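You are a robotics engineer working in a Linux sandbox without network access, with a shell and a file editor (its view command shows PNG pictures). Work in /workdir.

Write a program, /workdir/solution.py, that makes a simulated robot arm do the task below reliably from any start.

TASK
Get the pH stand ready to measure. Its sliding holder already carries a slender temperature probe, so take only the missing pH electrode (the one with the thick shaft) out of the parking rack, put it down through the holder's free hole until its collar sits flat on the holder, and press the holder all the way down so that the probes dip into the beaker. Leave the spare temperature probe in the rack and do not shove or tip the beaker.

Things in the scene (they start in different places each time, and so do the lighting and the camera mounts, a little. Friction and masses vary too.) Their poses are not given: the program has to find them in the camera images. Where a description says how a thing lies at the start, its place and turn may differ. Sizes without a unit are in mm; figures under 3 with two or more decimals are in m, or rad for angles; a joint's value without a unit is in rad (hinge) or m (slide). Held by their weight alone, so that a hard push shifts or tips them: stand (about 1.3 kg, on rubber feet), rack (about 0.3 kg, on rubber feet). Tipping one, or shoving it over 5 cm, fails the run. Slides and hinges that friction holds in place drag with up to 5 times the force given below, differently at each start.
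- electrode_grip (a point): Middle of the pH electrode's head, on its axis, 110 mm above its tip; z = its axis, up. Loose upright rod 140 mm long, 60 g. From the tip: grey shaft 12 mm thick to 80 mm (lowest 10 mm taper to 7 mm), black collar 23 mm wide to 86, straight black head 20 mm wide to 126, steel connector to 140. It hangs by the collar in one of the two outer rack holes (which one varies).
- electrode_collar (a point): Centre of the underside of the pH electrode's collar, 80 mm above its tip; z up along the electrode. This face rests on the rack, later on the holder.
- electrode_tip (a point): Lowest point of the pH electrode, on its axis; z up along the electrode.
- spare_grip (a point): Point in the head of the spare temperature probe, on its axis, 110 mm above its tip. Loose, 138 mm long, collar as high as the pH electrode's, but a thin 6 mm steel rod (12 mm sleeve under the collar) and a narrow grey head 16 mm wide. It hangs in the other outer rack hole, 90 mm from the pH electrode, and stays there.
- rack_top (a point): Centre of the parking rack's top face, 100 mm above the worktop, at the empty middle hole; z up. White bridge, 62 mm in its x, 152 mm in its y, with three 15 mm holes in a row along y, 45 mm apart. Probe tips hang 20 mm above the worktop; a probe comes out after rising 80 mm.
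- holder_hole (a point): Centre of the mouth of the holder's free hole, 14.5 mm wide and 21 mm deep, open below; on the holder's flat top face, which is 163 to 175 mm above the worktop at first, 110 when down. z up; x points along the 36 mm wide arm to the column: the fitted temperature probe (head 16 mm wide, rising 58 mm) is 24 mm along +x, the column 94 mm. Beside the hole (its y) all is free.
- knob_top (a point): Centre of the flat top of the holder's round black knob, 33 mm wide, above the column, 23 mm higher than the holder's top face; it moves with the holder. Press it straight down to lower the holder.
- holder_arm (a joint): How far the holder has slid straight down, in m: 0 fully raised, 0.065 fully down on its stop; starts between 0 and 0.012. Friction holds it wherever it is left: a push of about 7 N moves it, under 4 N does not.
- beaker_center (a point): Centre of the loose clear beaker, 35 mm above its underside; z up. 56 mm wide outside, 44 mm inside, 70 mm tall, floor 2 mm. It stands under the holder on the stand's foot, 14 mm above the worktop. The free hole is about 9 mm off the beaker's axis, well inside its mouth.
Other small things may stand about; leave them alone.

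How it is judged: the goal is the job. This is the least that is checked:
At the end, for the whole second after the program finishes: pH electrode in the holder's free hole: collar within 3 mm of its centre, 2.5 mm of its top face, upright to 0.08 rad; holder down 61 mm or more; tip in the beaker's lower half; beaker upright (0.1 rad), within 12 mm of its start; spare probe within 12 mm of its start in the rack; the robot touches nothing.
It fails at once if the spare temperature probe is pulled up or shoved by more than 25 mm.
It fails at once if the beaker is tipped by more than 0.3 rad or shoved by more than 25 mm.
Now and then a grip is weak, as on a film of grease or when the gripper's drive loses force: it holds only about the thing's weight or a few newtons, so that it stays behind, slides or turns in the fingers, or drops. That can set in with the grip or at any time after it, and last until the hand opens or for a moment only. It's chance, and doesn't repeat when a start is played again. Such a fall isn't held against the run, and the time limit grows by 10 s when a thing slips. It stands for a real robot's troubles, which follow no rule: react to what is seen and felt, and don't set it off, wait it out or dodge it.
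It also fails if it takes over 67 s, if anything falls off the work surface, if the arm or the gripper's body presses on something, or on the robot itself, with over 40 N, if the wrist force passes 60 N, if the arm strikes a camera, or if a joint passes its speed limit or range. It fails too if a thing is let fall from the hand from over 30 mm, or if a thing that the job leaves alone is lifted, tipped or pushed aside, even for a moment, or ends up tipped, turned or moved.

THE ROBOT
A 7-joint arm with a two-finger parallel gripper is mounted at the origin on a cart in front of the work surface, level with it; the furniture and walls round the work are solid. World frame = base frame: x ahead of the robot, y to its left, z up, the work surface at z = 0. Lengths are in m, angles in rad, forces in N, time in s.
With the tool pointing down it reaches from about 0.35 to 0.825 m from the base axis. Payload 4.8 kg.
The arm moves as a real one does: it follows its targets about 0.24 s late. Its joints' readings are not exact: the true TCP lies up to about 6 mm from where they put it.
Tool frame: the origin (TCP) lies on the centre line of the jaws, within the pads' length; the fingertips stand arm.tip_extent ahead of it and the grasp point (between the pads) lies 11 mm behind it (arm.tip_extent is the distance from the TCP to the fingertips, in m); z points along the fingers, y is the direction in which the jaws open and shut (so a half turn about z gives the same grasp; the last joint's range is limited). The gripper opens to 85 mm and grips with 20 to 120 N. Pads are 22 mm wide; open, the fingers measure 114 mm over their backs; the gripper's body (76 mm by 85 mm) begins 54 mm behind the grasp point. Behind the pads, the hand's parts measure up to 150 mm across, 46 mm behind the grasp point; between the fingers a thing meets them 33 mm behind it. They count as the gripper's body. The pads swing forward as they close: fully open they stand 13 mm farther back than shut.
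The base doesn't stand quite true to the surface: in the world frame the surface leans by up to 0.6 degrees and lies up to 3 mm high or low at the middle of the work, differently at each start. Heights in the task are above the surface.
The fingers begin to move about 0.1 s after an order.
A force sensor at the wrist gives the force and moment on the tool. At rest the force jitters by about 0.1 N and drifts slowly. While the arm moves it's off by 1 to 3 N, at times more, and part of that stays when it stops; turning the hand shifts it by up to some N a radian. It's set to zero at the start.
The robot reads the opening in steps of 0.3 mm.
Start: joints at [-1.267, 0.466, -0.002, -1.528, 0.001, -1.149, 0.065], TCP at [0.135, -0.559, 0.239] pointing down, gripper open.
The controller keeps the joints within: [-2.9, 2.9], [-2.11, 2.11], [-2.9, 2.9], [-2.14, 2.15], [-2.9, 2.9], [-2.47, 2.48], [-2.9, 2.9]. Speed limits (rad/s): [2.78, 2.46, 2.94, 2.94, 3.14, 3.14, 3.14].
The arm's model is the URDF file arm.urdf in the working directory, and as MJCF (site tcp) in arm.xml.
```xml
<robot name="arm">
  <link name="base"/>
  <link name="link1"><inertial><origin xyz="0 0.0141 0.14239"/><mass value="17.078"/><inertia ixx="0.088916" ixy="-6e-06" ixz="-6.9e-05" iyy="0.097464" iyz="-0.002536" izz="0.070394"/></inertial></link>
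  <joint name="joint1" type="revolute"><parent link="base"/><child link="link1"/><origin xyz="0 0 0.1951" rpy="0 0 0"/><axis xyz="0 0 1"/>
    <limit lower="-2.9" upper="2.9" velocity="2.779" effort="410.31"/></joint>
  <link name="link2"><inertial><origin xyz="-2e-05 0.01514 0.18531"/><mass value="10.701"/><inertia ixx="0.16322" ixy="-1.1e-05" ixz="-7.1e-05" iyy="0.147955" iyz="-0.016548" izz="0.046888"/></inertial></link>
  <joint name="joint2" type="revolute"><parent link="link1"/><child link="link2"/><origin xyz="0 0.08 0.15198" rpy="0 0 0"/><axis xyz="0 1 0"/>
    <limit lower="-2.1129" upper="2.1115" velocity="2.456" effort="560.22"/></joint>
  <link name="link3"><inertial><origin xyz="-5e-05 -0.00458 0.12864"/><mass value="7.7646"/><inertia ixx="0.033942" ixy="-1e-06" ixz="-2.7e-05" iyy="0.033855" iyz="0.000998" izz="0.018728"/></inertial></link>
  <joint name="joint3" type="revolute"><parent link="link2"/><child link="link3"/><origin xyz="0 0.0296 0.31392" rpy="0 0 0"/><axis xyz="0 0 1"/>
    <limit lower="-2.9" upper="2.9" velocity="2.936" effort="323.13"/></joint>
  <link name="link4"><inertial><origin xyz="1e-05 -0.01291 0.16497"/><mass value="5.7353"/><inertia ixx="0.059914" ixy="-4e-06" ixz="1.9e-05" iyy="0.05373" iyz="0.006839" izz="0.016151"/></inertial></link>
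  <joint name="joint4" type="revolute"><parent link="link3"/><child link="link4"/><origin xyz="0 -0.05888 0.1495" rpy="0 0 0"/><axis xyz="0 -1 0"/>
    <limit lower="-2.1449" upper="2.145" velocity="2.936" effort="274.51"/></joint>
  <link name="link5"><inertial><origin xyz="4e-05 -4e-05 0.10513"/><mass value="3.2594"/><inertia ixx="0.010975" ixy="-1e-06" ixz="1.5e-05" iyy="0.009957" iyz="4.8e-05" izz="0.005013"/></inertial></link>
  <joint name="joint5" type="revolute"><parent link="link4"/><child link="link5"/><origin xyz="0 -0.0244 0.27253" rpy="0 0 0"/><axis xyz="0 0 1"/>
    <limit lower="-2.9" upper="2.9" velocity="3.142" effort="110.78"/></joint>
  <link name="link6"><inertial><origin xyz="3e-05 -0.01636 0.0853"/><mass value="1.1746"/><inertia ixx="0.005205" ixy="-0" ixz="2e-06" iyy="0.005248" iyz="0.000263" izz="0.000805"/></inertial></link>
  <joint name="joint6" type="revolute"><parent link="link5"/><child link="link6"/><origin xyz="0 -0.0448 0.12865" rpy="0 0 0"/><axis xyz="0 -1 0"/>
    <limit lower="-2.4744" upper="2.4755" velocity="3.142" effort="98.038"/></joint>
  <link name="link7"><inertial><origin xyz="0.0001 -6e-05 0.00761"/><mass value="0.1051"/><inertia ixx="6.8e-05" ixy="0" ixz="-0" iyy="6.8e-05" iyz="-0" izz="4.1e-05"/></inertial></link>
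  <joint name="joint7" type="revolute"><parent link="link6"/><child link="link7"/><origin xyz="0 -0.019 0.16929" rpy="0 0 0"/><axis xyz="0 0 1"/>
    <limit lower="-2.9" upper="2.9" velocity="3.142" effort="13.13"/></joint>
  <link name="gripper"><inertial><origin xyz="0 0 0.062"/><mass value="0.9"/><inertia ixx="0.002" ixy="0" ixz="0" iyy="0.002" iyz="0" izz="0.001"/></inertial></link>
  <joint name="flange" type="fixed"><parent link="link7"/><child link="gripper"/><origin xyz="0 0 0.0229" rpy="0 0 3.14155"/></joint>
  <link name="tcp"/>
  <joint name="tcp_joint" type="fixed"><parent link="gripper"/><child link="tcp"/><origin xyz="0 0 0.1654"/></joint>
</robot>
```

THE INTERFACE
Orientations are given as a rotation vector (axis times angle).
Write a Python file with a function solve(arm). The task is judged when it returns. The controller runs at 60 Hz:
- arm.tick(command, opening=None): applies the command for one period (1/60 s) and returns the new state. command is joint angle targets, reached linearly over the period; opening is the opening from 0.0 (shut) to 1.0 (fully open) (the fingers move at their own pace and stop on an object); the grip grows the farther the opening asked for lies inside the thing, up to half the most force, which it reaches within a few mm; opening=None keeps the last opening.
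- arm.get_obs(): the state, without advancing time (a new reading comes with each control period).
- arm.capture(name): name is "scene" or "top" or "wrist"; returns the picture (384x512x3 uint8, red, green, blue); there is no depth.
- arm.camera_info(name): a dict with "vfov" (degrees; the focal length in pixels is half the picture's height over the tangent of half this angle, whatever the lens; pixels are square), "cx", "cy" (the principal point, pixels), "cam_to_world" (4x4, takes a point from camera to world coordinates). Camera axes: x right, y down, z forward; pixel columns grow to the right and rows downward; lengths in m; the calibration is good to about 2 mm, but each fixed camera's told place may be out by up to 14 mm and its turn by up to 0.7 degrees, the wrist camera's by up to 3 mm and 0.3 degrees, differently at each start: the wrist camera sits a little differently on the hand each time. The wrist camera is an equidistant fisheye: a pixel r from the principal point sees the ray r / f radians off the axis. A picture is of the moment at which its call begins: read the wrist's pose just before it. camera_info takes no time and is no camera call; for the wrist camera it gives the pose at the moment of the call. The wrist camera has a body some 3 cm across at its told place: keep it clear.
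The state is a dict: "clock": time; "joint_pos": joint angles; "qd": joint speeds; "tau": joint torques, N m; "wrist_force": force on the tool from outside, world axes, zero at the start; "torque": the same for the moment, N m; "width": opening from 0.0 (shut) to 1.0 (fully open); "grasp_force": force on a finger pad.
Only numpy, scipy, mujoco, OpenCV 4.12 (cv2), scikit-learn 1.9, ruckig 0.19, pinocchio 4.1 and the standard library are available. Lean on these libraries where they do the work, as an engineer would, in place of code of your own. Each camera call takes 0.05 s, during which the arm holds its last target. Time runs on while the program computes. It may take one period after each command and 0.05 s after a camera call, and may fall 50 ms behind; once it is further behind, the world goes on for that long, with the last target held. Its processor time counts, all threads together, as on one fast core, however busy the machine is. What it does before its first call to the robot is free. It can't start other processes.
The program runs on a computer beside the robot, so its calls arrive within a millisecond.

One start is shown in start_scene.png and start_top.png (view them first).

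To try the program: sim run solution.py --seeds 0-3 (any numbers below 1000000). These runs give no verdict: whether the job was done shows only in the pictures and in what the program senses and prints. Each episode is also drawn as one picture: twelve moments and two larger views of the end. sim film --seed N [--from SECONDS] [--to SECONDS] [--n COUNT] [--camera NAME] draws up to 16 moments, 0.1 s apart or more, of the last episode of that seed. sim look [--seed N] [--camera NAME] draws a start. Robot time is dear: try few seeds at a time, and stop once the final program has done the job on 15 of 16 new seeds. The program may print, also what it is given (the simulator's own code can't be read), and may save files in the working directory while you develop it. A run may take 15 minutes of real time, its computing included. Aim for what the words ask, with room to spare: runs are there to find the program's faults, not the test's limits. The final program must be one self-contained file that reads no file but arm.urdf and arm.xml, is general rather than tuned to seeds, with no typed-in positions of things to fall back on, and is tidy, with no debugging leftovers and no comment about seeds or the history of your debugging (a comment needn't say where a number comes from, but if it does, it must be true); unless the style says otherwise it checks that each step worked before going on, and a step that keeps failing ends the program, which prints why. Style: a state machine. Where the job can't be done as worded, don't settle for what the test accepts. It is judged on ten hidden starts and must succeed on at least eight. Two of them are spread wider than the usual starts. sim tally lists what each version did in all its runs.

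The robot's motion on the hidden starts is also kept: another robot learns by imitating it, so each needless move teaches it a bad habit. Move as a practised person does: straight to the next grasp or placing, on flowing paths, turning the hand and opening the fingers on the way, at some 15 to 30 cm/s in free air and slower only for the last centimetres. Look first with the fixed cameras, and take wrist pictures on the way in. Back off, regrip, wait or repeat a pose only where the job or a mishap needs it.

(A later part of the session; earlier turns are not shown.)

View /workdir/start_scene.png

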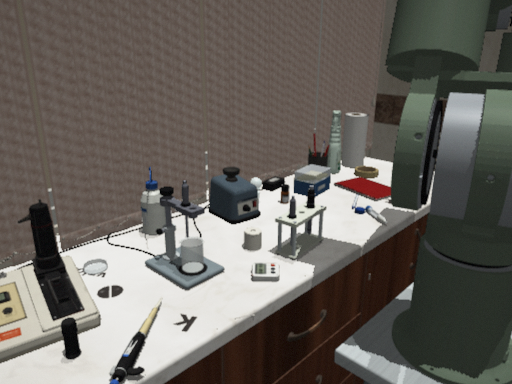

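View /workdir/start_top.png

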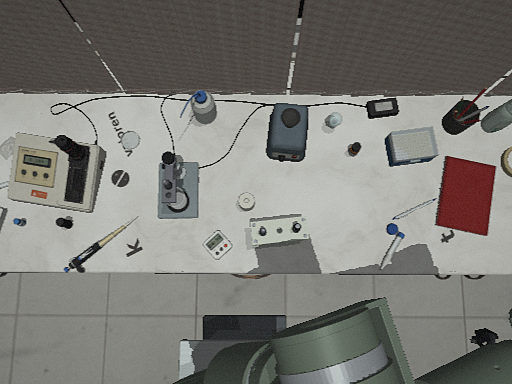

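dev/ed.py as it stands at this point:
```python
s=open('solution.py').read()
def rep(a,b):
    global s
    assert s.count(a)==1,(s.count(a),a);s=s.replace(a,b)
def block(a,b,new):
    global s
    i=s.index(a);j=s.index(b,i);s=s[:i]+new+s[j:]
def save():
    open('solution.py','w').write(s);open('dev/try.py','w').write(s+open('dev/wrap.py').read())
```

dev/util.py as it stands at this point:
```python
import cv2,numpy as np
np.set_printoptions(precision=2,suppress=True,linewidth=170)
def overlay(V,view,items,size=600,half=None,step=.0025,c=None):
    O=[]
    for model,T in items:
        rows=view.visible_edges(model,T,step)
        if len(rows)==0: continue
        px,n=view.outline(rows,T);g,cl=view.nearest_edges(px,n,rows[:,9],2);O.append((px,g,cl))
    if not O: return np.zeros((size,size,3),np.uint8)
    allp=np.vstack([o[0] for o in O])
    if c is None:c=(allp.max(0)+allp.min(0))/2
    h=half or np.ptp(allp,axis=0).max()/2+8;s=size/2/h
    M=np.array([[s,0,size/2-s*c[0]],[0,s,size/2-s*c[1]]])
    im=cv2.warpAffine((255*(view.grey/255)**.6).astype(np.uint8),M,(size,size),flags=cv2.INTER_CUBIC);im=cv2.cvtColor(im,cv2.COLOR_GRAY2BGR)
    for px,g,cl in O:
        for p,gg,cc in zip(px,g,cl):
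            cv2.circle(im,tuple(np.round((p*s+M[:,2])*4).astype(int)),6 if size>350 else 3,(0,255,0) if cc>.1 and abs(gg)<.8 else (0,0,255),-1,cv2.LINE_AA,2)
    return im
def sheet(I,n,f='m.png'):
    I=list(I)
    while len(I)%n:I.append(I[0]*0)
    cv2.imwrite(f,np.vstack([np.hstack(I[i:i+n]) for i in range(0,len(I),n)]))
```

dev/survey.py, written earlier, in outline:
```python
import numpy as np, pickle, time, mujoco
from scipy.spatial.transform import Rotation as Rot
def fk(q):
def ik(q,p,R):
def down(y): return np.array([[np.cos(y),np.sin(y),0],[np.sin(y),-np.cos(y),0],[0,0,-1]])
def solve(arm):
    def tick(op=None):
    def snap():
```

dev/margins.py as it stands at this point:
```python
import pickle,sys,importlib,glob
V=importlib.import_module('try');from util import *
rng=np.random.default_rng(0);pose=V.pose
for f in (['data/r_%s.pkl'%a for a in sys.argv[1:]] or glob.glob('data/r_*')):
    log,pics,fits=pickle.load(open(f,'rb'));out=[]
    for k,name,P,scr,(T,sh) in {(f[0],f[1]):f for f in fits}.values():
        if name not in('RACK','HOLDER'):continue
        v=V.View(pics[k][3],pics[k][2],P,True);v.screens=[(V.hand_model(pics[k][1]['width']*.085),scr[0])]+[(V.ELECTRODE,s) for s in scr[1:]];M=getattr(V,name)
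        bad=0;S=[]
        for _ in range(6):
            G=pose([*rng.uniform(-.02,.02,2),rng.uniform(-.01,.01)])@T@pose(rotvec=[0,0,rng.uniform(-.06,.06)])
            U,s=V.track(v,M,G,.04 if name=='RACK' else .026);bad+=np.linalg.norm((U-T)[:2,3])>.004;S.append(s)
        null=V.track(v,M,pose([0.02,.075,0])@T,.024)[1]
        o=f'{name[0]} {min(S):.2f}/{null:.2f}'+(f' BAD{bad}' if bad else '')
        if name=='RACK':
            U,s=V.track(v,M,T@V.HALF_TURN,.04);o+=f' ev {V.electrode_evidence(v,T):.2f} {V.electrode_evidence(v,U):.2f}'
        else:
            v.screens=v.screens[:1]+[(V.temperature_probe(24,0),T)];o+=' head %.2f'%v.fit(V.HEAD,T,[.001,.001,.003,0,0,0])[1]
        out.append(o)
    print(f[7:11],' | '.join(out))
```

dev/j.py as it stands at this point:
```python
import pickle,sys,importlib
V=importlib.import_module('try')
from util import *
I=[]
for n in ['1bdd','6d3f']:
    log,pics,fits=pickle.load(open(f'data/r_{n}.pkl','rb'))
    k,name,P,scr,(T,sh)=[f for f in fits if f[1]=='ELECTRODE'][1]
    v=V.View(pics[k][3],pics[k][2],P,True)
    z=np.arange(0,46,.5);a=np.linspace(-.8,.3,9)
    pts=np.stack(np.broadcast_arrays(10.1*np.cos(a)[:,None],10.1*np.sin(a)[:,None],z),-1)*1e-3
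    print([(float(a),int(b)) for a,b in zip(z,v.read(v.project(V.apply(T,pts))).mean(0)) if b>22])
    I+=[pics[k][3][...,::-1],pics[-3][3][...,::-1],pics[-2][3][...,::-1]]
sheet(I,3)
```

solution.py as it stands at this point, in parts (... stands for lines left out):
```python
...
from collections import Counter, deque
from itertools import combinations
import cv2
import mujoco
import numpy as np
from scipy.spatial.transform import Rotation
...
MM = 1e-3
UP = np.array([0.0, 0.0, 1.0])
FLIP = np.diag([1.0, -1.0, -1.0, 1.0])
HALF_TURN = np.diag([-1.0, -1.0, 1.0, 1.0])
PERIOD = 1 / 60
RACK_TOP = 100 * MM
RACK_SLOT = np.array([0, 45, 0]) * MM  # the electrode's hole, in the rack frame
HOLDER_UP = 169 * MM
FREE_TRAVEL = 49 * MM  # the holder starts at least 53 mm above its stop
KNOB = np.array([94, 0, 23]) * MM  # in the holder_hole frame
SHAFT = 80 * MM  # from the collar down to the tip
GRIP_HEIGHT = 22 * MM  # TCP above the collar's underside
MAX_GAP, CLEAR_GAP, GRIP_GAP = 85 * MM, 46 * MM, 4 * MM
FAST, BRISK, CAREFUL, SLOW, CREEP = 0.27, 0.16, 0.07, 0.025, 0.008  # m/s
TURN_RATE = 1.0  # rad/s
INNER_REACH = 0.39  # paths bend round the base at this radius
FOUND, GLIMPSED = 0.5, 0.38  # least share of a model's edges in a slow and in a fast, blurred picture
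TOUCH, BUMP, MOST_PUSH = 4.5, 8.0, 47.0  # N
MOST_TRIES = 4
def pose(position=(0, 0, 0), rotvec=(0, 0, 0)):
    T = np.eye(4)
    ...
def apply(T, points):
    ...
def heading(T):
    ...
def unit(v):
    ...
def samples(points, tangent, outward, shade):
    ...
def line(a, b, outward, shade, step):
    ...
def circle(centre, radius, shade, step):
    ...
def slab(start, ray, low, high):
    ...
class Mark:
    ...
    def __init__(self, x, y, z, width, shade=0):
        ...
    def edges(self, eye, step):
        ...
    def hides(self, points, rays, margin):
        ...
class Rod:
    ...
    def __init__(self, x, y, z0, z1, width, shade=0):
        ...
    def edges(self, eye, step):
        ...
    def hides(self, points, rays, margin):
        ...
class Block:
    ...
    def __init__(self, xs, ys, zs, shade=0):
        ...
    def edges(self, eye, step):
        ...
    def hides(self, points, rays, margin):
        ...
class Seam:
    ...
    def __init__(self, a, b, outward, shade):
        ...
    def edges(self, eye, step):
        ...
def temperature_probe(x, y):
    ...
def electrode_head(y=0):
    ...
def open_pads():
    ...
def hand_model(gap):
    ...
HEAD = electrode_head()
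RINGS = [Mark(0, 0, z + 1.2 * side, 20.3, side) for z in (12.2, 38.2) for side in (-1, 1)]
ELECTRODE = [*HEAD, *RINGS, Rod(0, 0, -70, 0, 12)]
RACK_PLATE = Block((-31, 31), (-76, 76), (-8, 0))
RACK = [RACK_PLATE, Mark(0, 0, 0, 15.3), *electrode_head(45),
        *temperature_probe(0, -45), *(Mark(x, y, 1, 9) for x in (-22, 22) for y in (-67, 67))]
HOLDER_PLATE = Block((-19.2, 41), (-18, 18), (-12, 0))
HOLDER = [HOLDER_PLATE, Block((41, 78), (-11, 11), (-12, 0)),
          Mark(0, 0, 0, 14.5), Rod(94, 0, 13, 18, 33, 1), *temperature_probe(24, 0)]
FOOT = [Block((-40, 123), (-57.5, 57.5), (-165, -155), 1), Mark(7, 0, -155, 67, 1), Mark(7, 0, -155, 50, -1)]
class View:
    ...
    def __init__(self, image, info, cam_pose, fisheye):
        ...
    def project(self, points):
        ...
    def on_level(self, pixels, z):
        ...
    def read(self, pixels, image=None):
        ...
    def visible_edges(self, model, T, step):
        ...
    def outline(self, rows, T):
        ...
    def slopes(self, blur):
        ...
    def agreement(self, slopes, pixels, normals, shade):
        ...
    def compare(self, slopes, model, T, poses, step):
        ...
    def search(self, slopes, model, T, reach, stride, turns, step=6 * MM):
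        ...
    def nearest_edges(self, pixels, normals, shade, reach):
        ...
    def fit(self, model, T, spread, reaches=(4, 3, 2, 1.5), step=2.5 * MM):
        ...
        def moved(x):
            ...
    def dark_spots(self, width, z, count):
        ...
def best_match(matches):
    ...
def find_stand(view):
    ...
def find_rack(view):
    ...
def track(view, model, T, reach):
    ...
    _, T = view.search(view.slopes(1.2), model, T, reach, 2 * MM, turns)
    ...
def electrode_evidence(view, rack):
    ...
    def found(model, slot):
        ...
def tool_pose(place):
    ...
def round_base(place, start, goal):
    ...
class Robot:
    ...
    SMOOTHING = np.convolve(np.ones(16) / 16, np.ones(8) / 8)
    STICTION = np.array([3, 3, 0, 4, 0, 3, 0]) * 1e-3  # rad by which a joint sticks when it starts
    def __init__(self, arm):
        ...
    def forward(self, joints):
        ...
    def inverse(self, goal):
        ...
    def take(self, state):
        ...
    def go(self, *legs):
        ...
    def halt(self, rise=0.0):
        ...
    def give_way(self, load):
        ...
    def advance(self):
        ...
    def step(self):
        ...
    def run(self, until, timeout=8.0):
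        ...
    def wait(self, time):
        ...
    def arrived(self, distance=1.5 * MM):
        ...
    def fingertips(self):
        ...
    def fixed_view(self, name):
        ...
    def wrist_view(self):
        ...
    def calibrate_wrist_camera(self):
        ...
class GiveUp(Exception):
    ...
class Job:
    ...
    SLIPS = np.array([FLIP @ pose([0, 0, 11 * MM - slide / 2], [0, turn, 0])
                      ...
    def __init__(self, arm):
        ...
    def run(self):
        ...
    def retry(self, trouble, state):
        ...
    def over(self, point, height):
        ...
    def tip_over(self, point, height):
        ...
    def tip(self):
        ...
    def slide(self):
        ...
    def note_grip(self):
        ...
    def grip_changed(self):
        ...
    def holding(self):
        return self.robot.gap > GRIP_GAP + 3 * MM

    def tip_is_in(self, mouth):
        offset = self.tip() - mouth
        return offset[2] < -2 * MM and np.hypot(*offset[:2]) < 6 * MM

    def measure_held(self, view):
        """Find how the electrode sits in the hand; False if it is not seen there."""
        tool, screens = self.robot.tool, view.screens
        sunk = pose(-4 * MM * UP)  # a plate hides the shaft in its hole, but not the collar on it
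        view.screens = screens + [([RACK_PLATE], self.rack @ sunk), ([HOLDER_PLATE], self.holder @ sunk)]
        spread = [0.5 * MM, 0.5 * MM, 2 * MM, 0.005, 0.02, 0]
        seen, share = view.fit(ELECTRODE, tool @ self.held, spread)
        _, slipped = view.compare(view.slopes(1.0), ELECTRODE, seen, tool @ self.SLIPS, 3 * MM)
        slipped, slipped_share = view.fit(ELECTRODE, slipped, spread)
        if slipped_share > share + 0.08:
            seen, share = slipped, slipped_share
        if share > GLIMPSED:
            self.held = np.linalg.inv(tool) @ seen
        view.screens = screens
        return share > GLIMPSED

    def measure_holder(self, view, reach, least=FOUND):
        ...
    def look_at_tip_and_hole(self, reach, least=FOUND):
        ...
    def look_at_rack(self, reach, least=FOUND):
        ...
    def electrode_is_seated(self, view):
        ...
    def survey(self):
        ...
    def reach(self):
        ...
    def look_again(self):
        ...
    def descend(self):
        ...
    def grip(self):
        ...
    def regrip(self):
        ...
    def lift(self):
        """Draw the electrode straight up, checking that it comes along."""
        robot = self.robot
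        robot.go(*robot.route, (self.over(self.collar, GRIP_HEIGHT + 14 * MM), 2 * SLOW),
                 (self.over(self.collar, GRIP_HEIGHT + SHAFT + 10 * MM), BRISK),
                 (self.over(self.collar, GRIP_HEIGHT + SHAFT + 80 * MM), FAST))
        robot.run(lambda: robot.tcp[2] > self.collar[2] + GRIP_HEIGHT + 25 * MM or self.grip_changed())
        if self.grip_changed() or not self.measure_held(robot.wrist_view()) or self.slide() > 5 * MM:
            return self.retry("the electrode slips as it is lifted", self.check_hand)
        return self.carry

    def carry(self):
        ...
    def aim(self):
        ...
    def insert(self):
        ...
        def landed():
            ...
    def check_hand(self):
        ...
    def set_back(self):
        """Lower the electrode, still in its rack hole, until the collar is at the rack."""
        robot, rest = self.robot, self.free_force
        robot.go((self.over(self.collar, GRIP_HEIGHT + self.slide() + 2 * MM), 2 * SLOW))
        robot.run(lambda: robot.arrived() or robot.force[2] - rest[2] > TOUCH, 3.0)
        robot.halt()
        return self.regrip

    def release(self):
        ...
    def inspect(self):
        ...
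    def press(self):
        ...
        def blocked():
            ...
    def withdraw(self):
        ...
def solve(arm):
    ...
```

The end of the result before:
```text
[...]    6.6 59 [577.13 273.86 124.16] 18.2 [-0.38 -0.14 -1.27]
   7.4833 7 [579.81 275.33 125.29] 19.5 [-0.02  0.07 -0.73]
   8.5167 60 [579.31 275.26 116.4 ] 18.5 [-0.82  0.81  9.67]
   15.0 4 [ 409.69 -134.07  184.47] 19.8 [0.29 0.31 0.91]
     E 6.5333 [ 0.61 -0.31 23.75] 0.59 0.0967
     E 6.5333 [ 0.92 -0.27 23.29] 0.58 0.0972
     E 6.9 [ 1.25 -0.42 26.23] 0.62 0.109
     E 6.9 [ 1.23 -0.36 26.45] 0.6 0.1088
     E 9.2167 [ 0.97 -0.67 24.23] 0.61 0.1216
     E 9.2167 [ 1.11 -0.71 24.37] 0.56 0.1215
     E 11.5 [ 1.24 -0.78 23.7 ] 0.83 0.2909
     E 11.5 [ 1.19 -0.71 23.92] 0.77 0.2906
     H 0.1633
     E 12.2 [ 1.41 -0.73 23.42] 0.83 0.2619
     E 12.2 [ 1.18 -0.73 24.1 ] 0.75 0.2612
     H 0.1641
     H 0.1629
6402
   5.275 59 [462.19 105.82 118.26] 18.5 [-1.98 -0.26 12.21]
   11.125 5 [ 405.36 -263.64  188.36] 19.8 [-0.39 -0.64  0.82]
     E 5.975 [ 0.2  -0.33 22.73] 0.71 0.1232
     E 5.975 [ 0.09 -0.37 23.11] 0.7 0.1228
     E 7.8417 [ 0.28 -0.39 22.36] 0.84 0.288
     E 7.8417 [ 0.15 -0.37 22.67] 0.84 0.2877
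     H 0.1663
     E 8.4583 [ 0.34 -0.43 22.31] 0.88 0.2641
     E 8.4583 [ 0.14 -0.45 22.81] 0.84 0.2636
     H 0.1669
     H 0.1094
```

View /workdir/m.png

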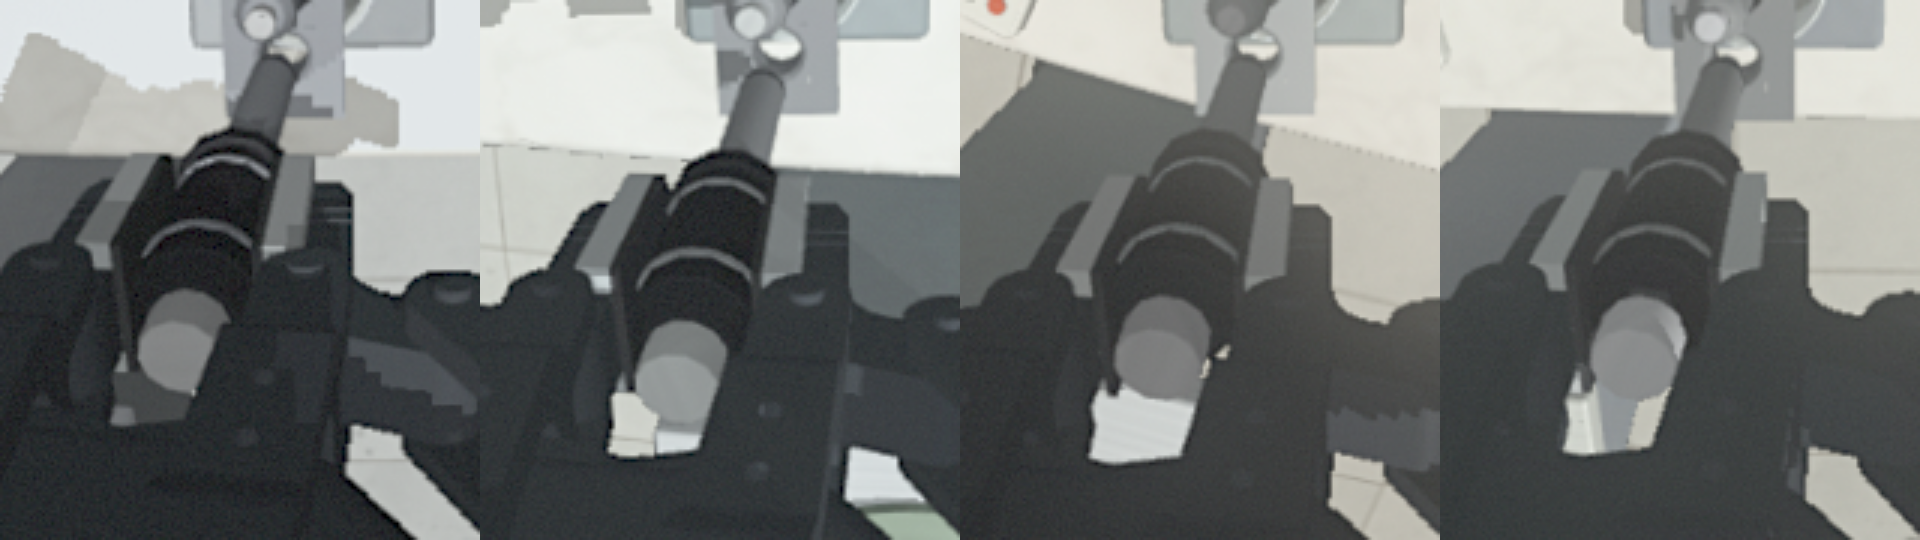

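```bash
cd /workdir; PYTHONPATH=dev python - <<'E'
from ed import *
rep('''    def measure_held(self, view):
        """Find how the electrode sits in the hand; False if it is not seen there."""''','''    def measure_held(self, view, new_grip=False):
        """Find how the electrode sits in the hand; False if it is not seen there. A small slide
        looks like a shift across the pads, so a shift is only assumed for a new grip."""''')
rep('''        spread = [0.5 * MM, 0.5 * MM, 2 * MM, 0.005, 0.02, 0]
        seen, share = view.fit(ELECTRODE, tool @ self.held, spread)''','''        shift = [2 * MM, 0.5 * MM, 0.2 * MM, 0.005, 0.02, 0]
        slide = [0.5 * MM, 0.5 * MM, 2 * MM, 0.005, 0.02, 0]
        seen, share = view.fit(ELECTRODE, tool @ self.held, shift if new_grip else slide)''')
rep("view.fit(ELECTRODE, slipped, spread)","view.fit(ELECTRODE, slipped, slide)")
rep("GRIP_HEIGHT + self.slide() + 2 * MM","GRIP_HEIGHT + self.slide() + 4 * MM")
rep("until the collar is at the rack.","until the collar is nearly down.")
save()
E
sed -n 1,45p solution.py; awk 'length>110' solution.py; sim run solution.py --seeds 5000-5007
```

```text
"""Move the pH electrode from its rack into the stand's holder, then press the holder down.

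Things are found by matching edge models: roughly in the top camera, then finely in wrist pictures
taken on the way in. The job is a state machine; each state checks its result and names the next.
"""
from collections import Counter, deque
from itertools import combinations

import cv2
import mujoco
import numpy as np
from scipy.spatial.transform import Rotation

cv2.setNumThreads(1)

MM = 1e-3
UP = np.array([0.0, 0.0, 1.0])
FLIP = np.diag([1.0, -1.0, -1.0, 1.0])
HALF_TURN = np.diag([-1.0, -1.0, 1.0, 1.0])
PERIOD = 1 / 60

RACK_TOP = 100 * MM
RACK_SLOT = np.array([0, 45, 0]) * MM  # the electrode's hole, in the rack frame
HOLDER_UP = 169 * MM
FREE_TRAVEL = 49 * MM  # the holder starts at least 53 mm above its stop
KNOB = np.array([94, 0, 23]) * MM  # in the holder_hole frame
SHAFT = 80 * MM  # from the collar down to the tip
GRIP_HEIGHT = 22 * MM  # TCP above the collar's underside

MAX_GAP, CLEAR_GAP, GRIP_GAP = 85 * MM, 46 * MM, 4 * MM
FAST, BRISK, CAREFUL, SLOW, CREEP = 0.27, 0.16, 0.07, 0.025, 0.008  # m/s
TURN_RATE = 1.0  # rad/s
INNER_REACH = 0.39  # paths bend round the base at this radius
FOUND, GLIMPSED = 0.5, 0.38  # least share of a model's edges in a slow and in a fast, blurred picture
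TOUCH, BUMP, MOST_PUSH = 4.5, 8.0, 47.0  # N
MOST_TRIES = 4


def pose(position=(0, 0, 0), rotvec=(0, 0, 0)):
    T = np.eye(4)
    T[:3, :3] = cv2.Rodrigues(np.array(rotvec, float))[0]
    T[:3, 3] = position
    return T


seed 5000: ran (17.99 s, 0.33 s of it while the program computed)
  peaks (forces smoothed over 0.04 s; joint_speed as a share of its limit): {'wrist_N': 31.89, 'joint_speed': 0.23}
  printed:
    Done: the electrode is seated and the holder is down on its stop.
seed 5001: ran (17.75 s, 0.32 s of it while the program computed)
  peaks (forces smoothed over 0.04 s; joint_speed as a share of its limit): {'wrist_N': 33.1, 'joint_speed': 0.24}
  printed:
    Done: the electrode is seated and the holder is down on its stop.
seed 5002: ran (16.02 s, 0.33 s of it while the program computed)
  peaks (forces smoothed over 0.04 s; joint_speed as a share of its limit): {'wrist_N': 33.42, 'joint_speed': 0.23}
  printed:
    Done: the electrode is seated and the holder is down on its stop.
seed 5003: ran (17.24 s, 0.31 s of it while the program computed)
  peaks (forces smoothed over 0.04 s; joint_speed as a share of its limit): {'wrist_N': 28.92, 'joint_speed': 0.18}
  printed:
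    Done: the electrode is seated and the holder is down on its stop.
seed 5004: ran (17.92 s, 0.3 s of it while the program computed)
  peaks (forces smoothed over 0.04 s; joint_speed as a share of its limit): {'wrist_N': 28.94, 'joint_speed': 0.23}
  printed:
    Done: the electrode is seated and the holder is down on its stop.
seed 5005: ran (18.32 s, 0.29 s of it while the program computed)
  peaks (forces smoothed over 0.04 s; joint_speed as a share of its limit): {'wrist_N': 30.66, 'joint_speed': 0.24}
  printed:
    Done: the electrode is seated and the holder is down on its stop.
seed 5006: ran (18.23 s, 0.3 s of it while the program computed)
  peaks (forces smoothed over 0.04 s; joint_speed as a share of its limit): {'wrist_N': 26.33, 'joint_speed': 0.2}
  printed:
    Done: the electrode is seated and the holder is down on its stop.
seed 5007: ran (16.63 s, 0.28 s of it while the program computed)
  peaks (forces smoothed over 0.04 s; joint_speed as a share of its limit): {'wrist_N': 33.72, 'joint_speed': 0.22}
  printed:
    Done: the electrode is seated and the holder is down on its stop.
seed 5000 drawn, picture: /workdir/pics/film_37_5000.png
seed 5001 drawn, picture: /workdir/pics/film_37_5001.png
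seed 5002 drawn, picture: /workdir/pics/film_37_5002.png
seed 5003 drawn, picture: /workdir/pics/film_37_5003.png
seed 5004 drawn, picture: /workdir/pics/film_37_5004.png
seed 5005 drawn, picture: /workdir/pics/film_37_5005.png
seed 5006 drawn, picture: /workdir/pics/film_37_5006.png
seed 5007 drawn, picture: /workdir/pics/film_37_5007.png
8 run
```

```bash
cd /workdir; PYTHONPATH=dev python - <<'E'
from ed import *
rep("""        if self.grip_changed() or not self.measure_held(robot.wrist_view()) or self.slide() > 5 * MM:""","""        in_hand = not self.grip_changed() and self.measure_held(robot.wrist_view(), new_grip=True)
        if not in_hand or self.slide() > 5 * MM:""")
save()
E
cat > dev/o.py <<'E'
import pickle,importlib,glob,types
V=importlib.import_module('try');from util import *
from survey import fk
I=[]
for f in sorted(glob.glob('data/r_*')):
    log,pics,fits=pickle.load(open(f,'rb'));F=list({(f[0],f[1]):f for f in fits}.values())
    rack=[x for x in F if x[1]=='RACK'][-1][4][0];H=[x for x in F if x[1]=='HOLDER']
    if not H:continue
    k,_,P,scr,_=[x for x in F if x[1]=='ELECTRODE' and np.linalg.norm((x[4][0]-rack)[:2,3])<.06][-1]
    p,R=fk(pics[k][1]['joint_pos']);X=np.eye(4);X[:3,:3]=R;X[:3,3]=p
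    j=V.Job.__new__(V.Job);j.robot=types.SimpleNamespace(tool=X);j.rack=rack;j.holder=H[0][4][0];j.held=V.pose([0,0,.022])@V.FLIP
    v=V.View(pics[k][3],pics[k][2],P,True);v.screens=[(V.hand_model(.0185),scr[0])];ok=j.measure_held(v,True)
    k,_,P,scr,_=H[0];v=V.View(pics[k][3],pics[k][2],P,True);v.screens=[(V.hand_model(.0185),scr[0])]
    T,s=V.track(v,V.RACK[:2]+V.RACK[5:],rack,.016)
    print(f[7:11],ok,j.held[:3,3]*1e3,'rack after lift',(T-rack)[:2,3]*1e3 if s>.5 else '-',round(np.degrees(V.heading(np.linalg.inv(rack)@T)),1) if s>.5 else '')
E
python dev/o.py; python dev/margins.py 84fb 87e6 892a
cat > dev/ends.py <<'E'
import sys,glob;from util import *
I=[]
for f in sys.argv[1:]:
    im=cv2.imread(f);c=lambda x,y:cv2.resize(im[y+80:y+185,x+90:x+240],(300,210),interpolation=cv2.INTER_CUBIC)
    I.append(np.hstack([c(0,0),c(900,450),cv2.resize(im[790:1030,720:1060],(298,210))]));cv2.putText(I[-1],f[-8:-4],(3,14),0,.5,(0,255,255))
sheet(I,2)
E
python dev/ends.py pics/film_37_*
```

View /workdir/m.png

```text
1bdd True [ 0.2  -0.47 22.  ] rack after lift [ 1.34 -2.72] 0.4
2bc0 True [-0.47 -0.6  21.99] rack after lift - 
4362 True [ 0.25 -0.26 21.99] rack after lift [-4.35  3.88] -0.4
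49a7 True [ 0.02 -0.31 21.99] rack after lift - 
6053 True [-0.28 -0.23 22.  ] rack after lift [ 2.3  -0.41] -0.1
6402 True [ 0.48 -0.22 22.  ] rack after lift [-4.21  2.9 ] 0.3
6730 True [-0.71 -0.61 21.98] rack after lift [ 0.64 -1.12] -0.2
6d3f True [-0.13 -0.34 22.01] rack after lift [-4.05  2.94] -0.5
6ec3 True [-0.15 -0.36 22.  ] rack after lift [ 3.42 -0.84] 0.8
84fb True [-0.11  0.28 16.55] rack after lift [-0.11  1.63] 0.7
87e6 True [ 1.19 -0.07 22.  ] rack after lift [-2.5   0.19] 0.0
892a True [-0.62 -0.3  21.99] rack after lift [-2.95 -0.38] 0.1
8bf5 True [ 1.9  -0.41 22.  ] rack after lift [-4.02  3.29] -0.7
901e True [-0.29 -0.49 21.99] rack after lift [ 2.32 -2.4 ] -0.5
9af1 True [-0.1 -0.3 22. ] rack after lift [-4.68  1.52] -0.2
9ea4 True [ 0.13 -0.26 22.  ] rack after lift [-4.61  5.54] 0.7
a1f6 True [-0.27 -0.17 22.  ] rack after lift [-4.5  2.7] 0.3
a30e True [-1.85 -0.3  21.99] rack after lift [-5.21 -1.05] 0.5
a9f9 True [-0.19 -0.27 21.99] rack after lift [-5.31  0.51] 0.0
d7d6 True [ 0.42 -0.3  21.99] rack after lift [ 1.03 -3.1 ] -0.1
e227 True [ 0.04 -0.23 22.  ] rack after lift [-4.52  4.22] 0.2
f329 True [-0.29 -0.35 21.99] rack after lift [ 3.   -5.23] -0.1
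84fb R 0.62/0.22 ev 0.27 -0.24 | R 0.90/0.21 ev 0.93 -0.93 | H 0.63/0.09 head 0.20 | H 0.84/0.20 head 0.26 | H 0.86/0.13 head 0.80
87e6 R 0.71/0.28 ev 0.94 -0.93 | R 0.72/0.17 ev 0.90 -1.04 | H 0.84/0.16 head 0.18 | H 0.80/0.12 head 0.24 | H 0.77/0.13 head 0.75
892a R 0.39/0.14 BAD1 ev 0.35 -0.63 | R 0.74/0.17 ev 1.00 -1.01 | H 0.49/0.18 head 0.28 | H 0.84/0.18 head 0.24 | H 0.82/0.10 head 0.83
```

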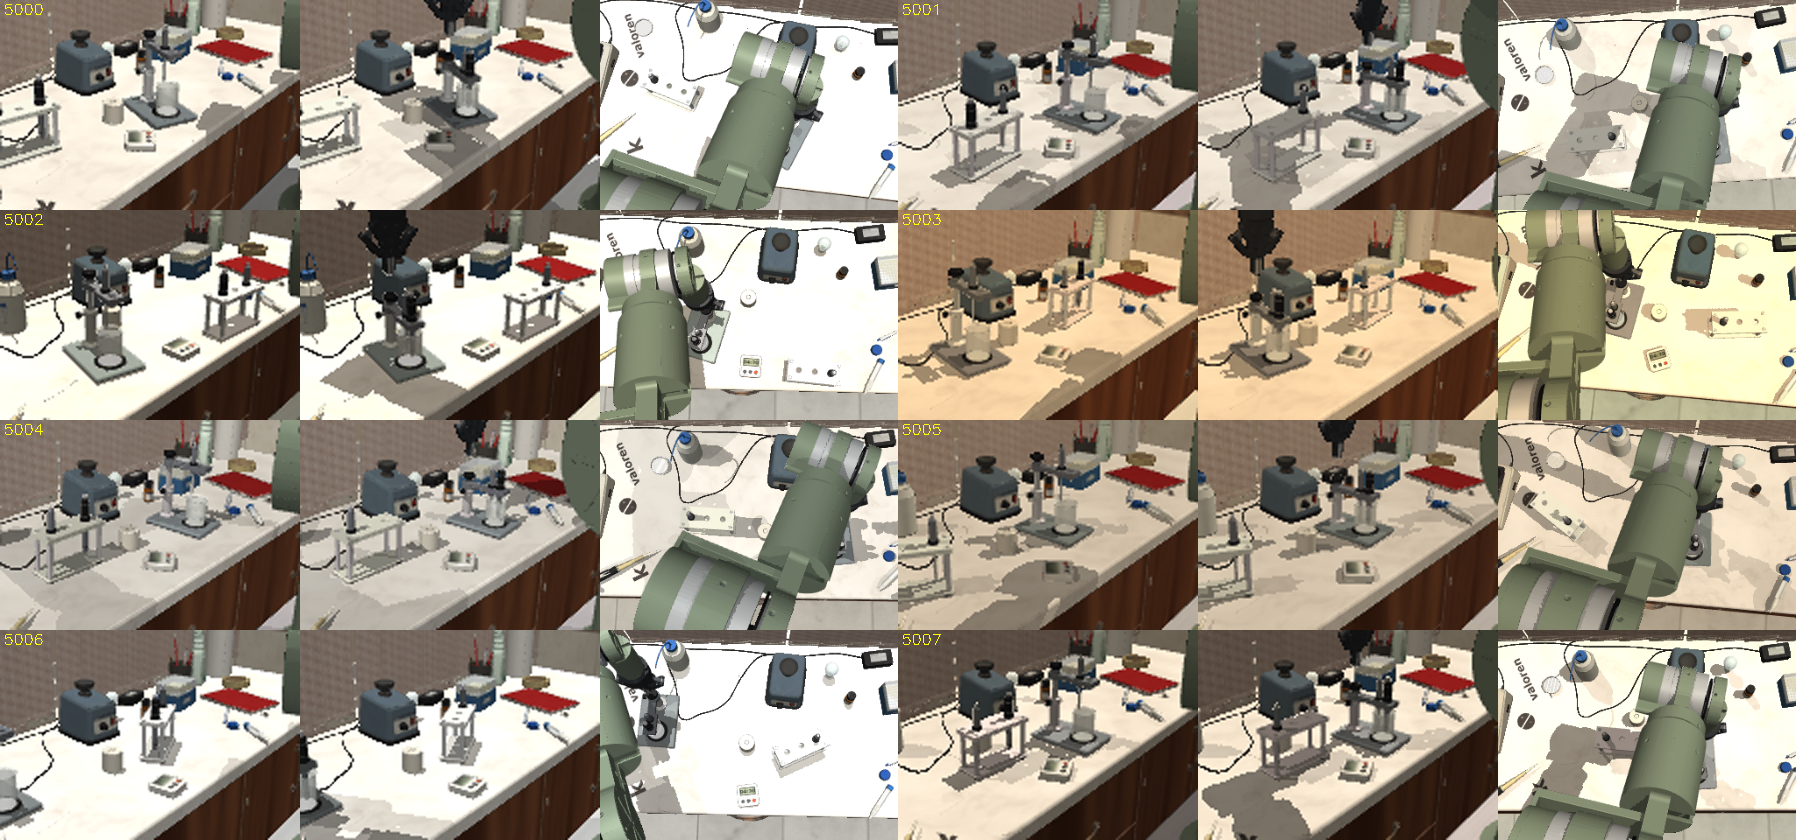

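```bash
cd /workdir; PYTHONPATH=dev python - <<'E'
from ed import *
rep("""        seen, share = view.fit(ELECTRODE, tool @ self.held, shift if new_grip else slide)
        _, slipped = view.compare(view.slopes(1.0), ""","""        slopes, seen = view.slopes(1.0), tool @ self.held
        if new_grip:
            _, seen = view.search(slopes, ELECTRODE, seen, 3 * MM, 0.5 * MM, [0], 3 * MM)
        seen, share = view.fit(ELECTRODE, seen, shift if new_grip else slide)
        _, slipped = view.compare(slopes, """)
save()
E
python dev/o.py | cut -c1-32
cat > dev/p.py <<'E'
import pickle,importlib,subprocess
V=importlib.import_module('try');from util import *
for s,n in {11:'f329',12:'9ea4',13:'a1f6',21:'6053',22:'9af1',24:'a30e',27:'a9f9',30:'84fb'}.items():
    log,pics,fits=pickle.load(open(f'data/r_{n}.pkl','rb'));c=pics[-1][2]
    a=cv2.imread(subprocess.check_output(f'sim look --seed {s} --camera scene',shell=True,text=True).split()[1])[...,::-1].copy()
    A,B=[V.View(i,c,c['cam_to_world'],False) for i in(a,pics[-1][3])];out=[]
    rack=[x for x in fits if x[1]=='RACK'][-1][4][0];H=[x for x in fits if x[1]=='HOLDER'][0][4][0]
    for M,T in((V.RACK[:1]+V.RACK[5:8],rack),(V.FOOT,H)):
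        T=A.search(A.slopes(.8),M,T,.06,.002,[0],.003)[1];T,_=A.fit(M,T,[.01,.01,0,0,0,.03]);U,_=B.fit(M,T,[.01,.01,0,0,0,.03]);T,_=A.fit(M,T,[.01,.01,0,0,0,.03]);out.append((U-T)[:2,3]*1e3)
    print(s,'rack, stand moved mm',*out)
E
python dev/p.py
```

```text
1bdd True [ 0.21 -0.54 22.  ] ra
2bc0 True [-0.46 -0.69 22.  ] ra
4362 True [ 0.25 -0.26 21.99] ra
49a7 True [ 0.02 -0.3  22.  ] ra
6053 True [-0.28 -0.23 22.  ] ra
6402 True [ 0.49 -0.21 22.  ] ra
6730 True [-0.72 -0.73 22.  ] ra
6d3f True [-0.14 -0.44 22.01] ra
6ec3 True [-0.15 -0.36 22.  ] ra
84fb True [-2.22 -0.51 21.99] ra
87e6 True [ 1.19 -0.06 22.  ] ra
892a True [-0.6  -0.44 22.  ] ra
8bf5 True [ 1.91 -0.52 22.  ] ra
901e True [-0.29 -0.62 22.  ] ra
9af1 True [-0.1 -0.3 22. ] rack 
9ea4 True [ 0.13 -0.26 22.  ] ra
a1f6 True [-0.27 -0.17 22.  ] ra
a30e True [-1.82 -0.21 22.  ] ra
a9f9 True [-0.2  -0.34 22.  ] ra
d7d6 True [ 0.42 -0.32 21.99] ra
e227 True [ 0.04 -0.23 22.  ] ra
f329 True [-0.28 -0.47 22.  ] ra
11 rack, stand moved mm [-0.23 -0.41] [-0.14  0.05]
12 rack, stand moved mm [-0.88  0.42] [ 1.41 -2.36]
13 rack, stand moved mm [-0.95 -1.78] [0.56 0.08]
21 rack, stand moved mm [-0.1   0.15] [ 0.87 -0.25]
22 rack, stand moved mm [-0.12 -0.05] [ 0.04 -0.74]
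24 rack, stand moved mm [-0.59 -0.21] [ 2.02 -1.33]
27 rack, stand moved mm [-0.29 -0.17] [-0.17 -1.88]
30 rack, stand moved mm [-0.61  1.46] [-0.03 -0.05]
```

```bash
cd /workdir; sim run solution.py --seeds 7000-7015 | grep -v -E "drawn|printed"; python dev/ends.py $(ls pics/film_*_70??.png); sim tally; md5sum solution.py; grep -n -i -E "seed|debug|print\(" solution.py
```

View /workdir/m.png

```text
seed 7000: ran (18.77 s, 0.33 s of it while the program computed)
  peaks (forces smoothed over 0.04 s; joint_speed as a share of its limit): {'wrist_N': 28.86, 'joint_speed': 0.24}
    Done: the electrode is seated and the holder is down on its stop.
seed 7001: ran (17.88 s, 0.3 s of it while the program computed)
  peaks (forces smoothed over 0.04 s; joint_speed as a share of its limit): {'wrist_N': 30.12, 'joint_speed': 0.21}
    Done: the electrode is seated and the holder is down on its stop.
seed 7002: ran (16.69 s, 0.31 s of it while the program computed)
  peaks (forces smoothed over 0.04 s; joint_speed as a share of its limit): {'wrist_N': 28.52, 'joint_speed': 0.19}
    Done: the electrode is seated and the holder is down on its stop.
seed 7003: ran (17.82 s, 0.33 s of it while the program computed)
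  peaks (forces smoothed over 0.04 s; joint_speed as a share of its limit): {'wrist_N': 28.69, 'joint_speed': 0.21}
    8.0 s: the grip gave way in the holder; next: check_hand
    Done: the electrode is seated and the holder is down on its stop.
seed 7004: ran (19.81 s, 0.29 s of it while the program computed)
  peaks (forces smoothed over 0.04 s; joint_speed as a share of its limit): {'wrist_N': 32.25, 'joint_speed': 0.24}
    Done: the electrode is seated and the holder is down on its stop.
seed 7005: ran (18.93 s, 0.28 s of it while the program computed)
  peaks (forces smoothed over 0.04 s; joint_speed as a share of its limit): {'wrist_N': 33.4, 'joint_speed': 0.24}
    Done: the electrode is seated and the holder is down on its stop.
seed 7006: ran (17.45 s, 0.28 s of it while the program computed)
  peaks (forces smoothed over 0.04 s; joint_speed as a share of its limit): {'wrist_N': 25.86, 'joint_speed': 0.19}
    Done: the electrode is seated and the holder is down on its stop.
seed 7007: ran (19.16 s, 0.33 s of it while the program computed)
  peaks (forces smoothed over 0.04 s; joint_speed as a share of its limit): {'wrist_N': 31.64, 'joint_speed': 0.24}
    Done: the electrode is seated and the holder is down on its stop.
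seed 7008: ran (16.88 s, 0.27 s of it while the program computed)
  peaks (forces smoothed over 0.04 s; joint_speed as a share of its limit): {'wrist_N': 29.96, 'joint_speed': 0.19}
    Done: the electrode is seated and the holder is down on its stop.
seed 7009: ran (16.83 s, 0.3 s of it while the program computed)
  peaks (forces smoothed over 0.04 s; joint_speed as a share of its limit): {'wrist_N': 27.84, 'joint_speed': 0.18}
    Done: the electrode is seated and the holder is down on its stop.
seed 7010: ran (18.67 s, 0.3 s of it while the program computed)
  peaks (forces smoothed over 0.04 s; joint_speed as a share of its limit): {'wrist_N': 31.14, 'joint_speed': 0.24}
    Done: the electrode is seated and the holder is down on its stop.
seed 7011: ran (17.44 s, 0.33 s of it while the program computed)
  peaks (forces smoothed over 0.04 s; joint_speed as a share of its limit): {'wrist_N': 27.8, 'joint_speed': 0.23}
    Done: the electrode is seated and the holder is down on its stop.
seed 7012: ran (20.16 s, 0.29 s of it while the program computed)
  peaks (forces smoothed over 0.04 s; joint_speed as a share of its limit): {'wrist_N': 31.46, 'joint_speed': 0.31}
    3.1 s: the close look does not confirm the electrode; next: look_again
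    Done: the electrode is seated and the holder is down on its stop.
seed 7013: ran (17.99 s, 0.33 s of it while the program computed)
  peaks (forces smoothed over 0.04 s; joint_speed as a share of its limit): {'wrist_N': 31.09, 'joint_speed': 0.24}
    Done: the electrode is seated and the holder is down on its stop.
seed 7014: ran (17.37 s, 0.29 s of it while the program computed)
  peaks (forces smoothed over 0.04 s; joint_speed as a share of its limit): {'wrist_N': 32.06, 'joint_speed': 0.24}
    Done: the electrode is seated and the holder is down on its stop.
seed 7015: ran (16.29 s, 0.29 s of it while the program computed)
  peaks (forces smoothed over 0.04 s; joint_speed as a share of its limit): {'wrist_N': 34.3, 'joint_speed': 0.24}
    Done: the electrode is seated and the holder is down on its stop.
16 run
versions 1-2: 6 runs
version 3, dev/try.py: 2 runs, on seeds 0-1; peak wrist force 35 N, highest fall 0 mm, largest shift of a thing to be left alone 1 mm
version 4, dev/try.py: 6 runs, on seeds 10-15; peak wrist force 35 N, highest fall 1 mm, largest shift of a thing to be left alone 2 mm
version 5, dev/inj0.py: 1 runs, on seeds 16; peak wrist force 29 N, highest fall 56 mm, largest shift of a thing to be left alone 4 mm
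version 6, dev/inj1.py: 1 runs, on seeds 17; peak wrist force 11 N, highest fall 161 mm, largest shift of a thing to be left alone 9 mm
version 7, dev/inj2.py: 1 runs, on seeds 18; peak wrist force 29 N, highest fall 0 mm, largest shift of a thing to be left alone 1 mm
version 8, dev/inj3.py: 1 runs, on seeds 19; peak wrist force 30 N, highest fall 0 mm, largest shift of a thing to be left alone 1 mm
version 9, dev/try.py: 8 runs, on seeds 20-27; peak wrist force 33 N, highest fall 0 mm, largest shift of a thing to be left alone 2 mm
version 10, dev/inj0.py: 1 runs, on seeds 30; peak wrist force 33 N, highest fall 0 mm, largest shift of a thing to be left alone 2 mm
version 11, dev/inj1.py: 1 runs, on seeds 31; peak wrist force 30 N, highest fall 5 mm, largest shift of a thing to be left alone 0 mm
version 12, dev/inj2.py: 1 runs, on seeds 32; peak wrist force 29 N, highest fall 2 mm, largest shift of a thing to be left alone 1 mm
version 13, solution.py: 8 runs, on seeds 5000-5007; peak wrist force 34 N, highest fall 0 mm, largest shift of a thing to be left alone 2 mm
version 14, solution.py as it stands: 16 runs, on seeds 7000-7015; peak wrist force 34 N, highest fall 0 mm, largest shift of a thing to be left alone 2 mm
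3b79782ad852ae07cf744a652282a193  solution.py
593:            print("Done: the electrode is seated and the holder is down on its stop.")
597:            print(f"Stopped: {reason}.")
603:        print(f"{self.robot.state['clock']:.1f} s: {trouble}; next: {state.__name__}")
709:            print("The pads are hard to see; using the wrist camera's told mount.")
```

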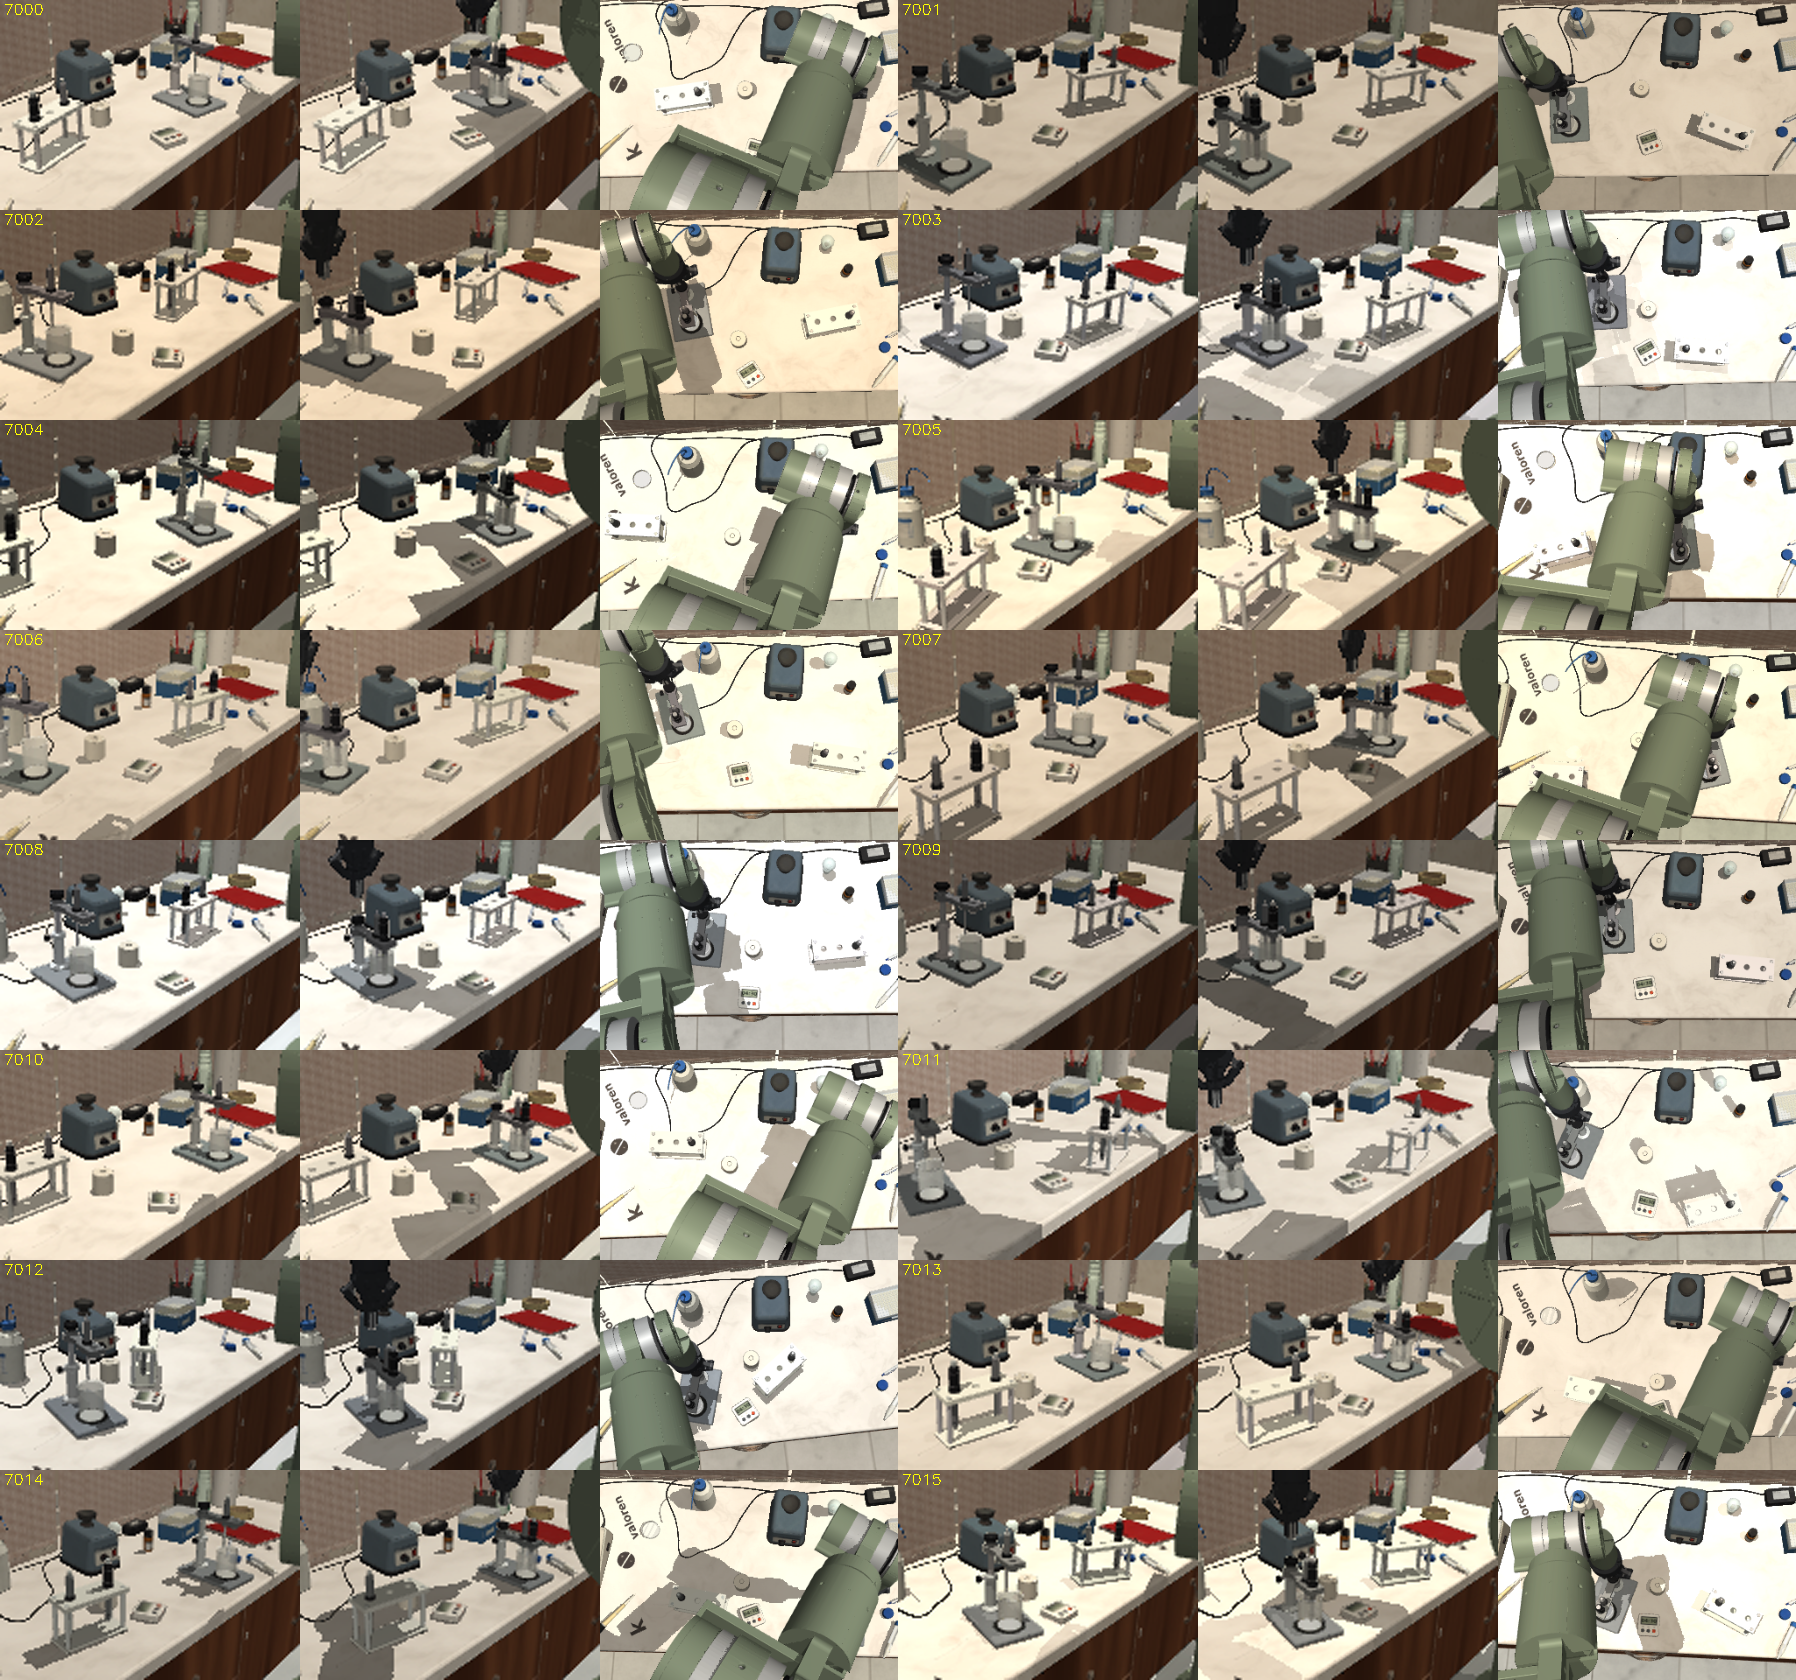

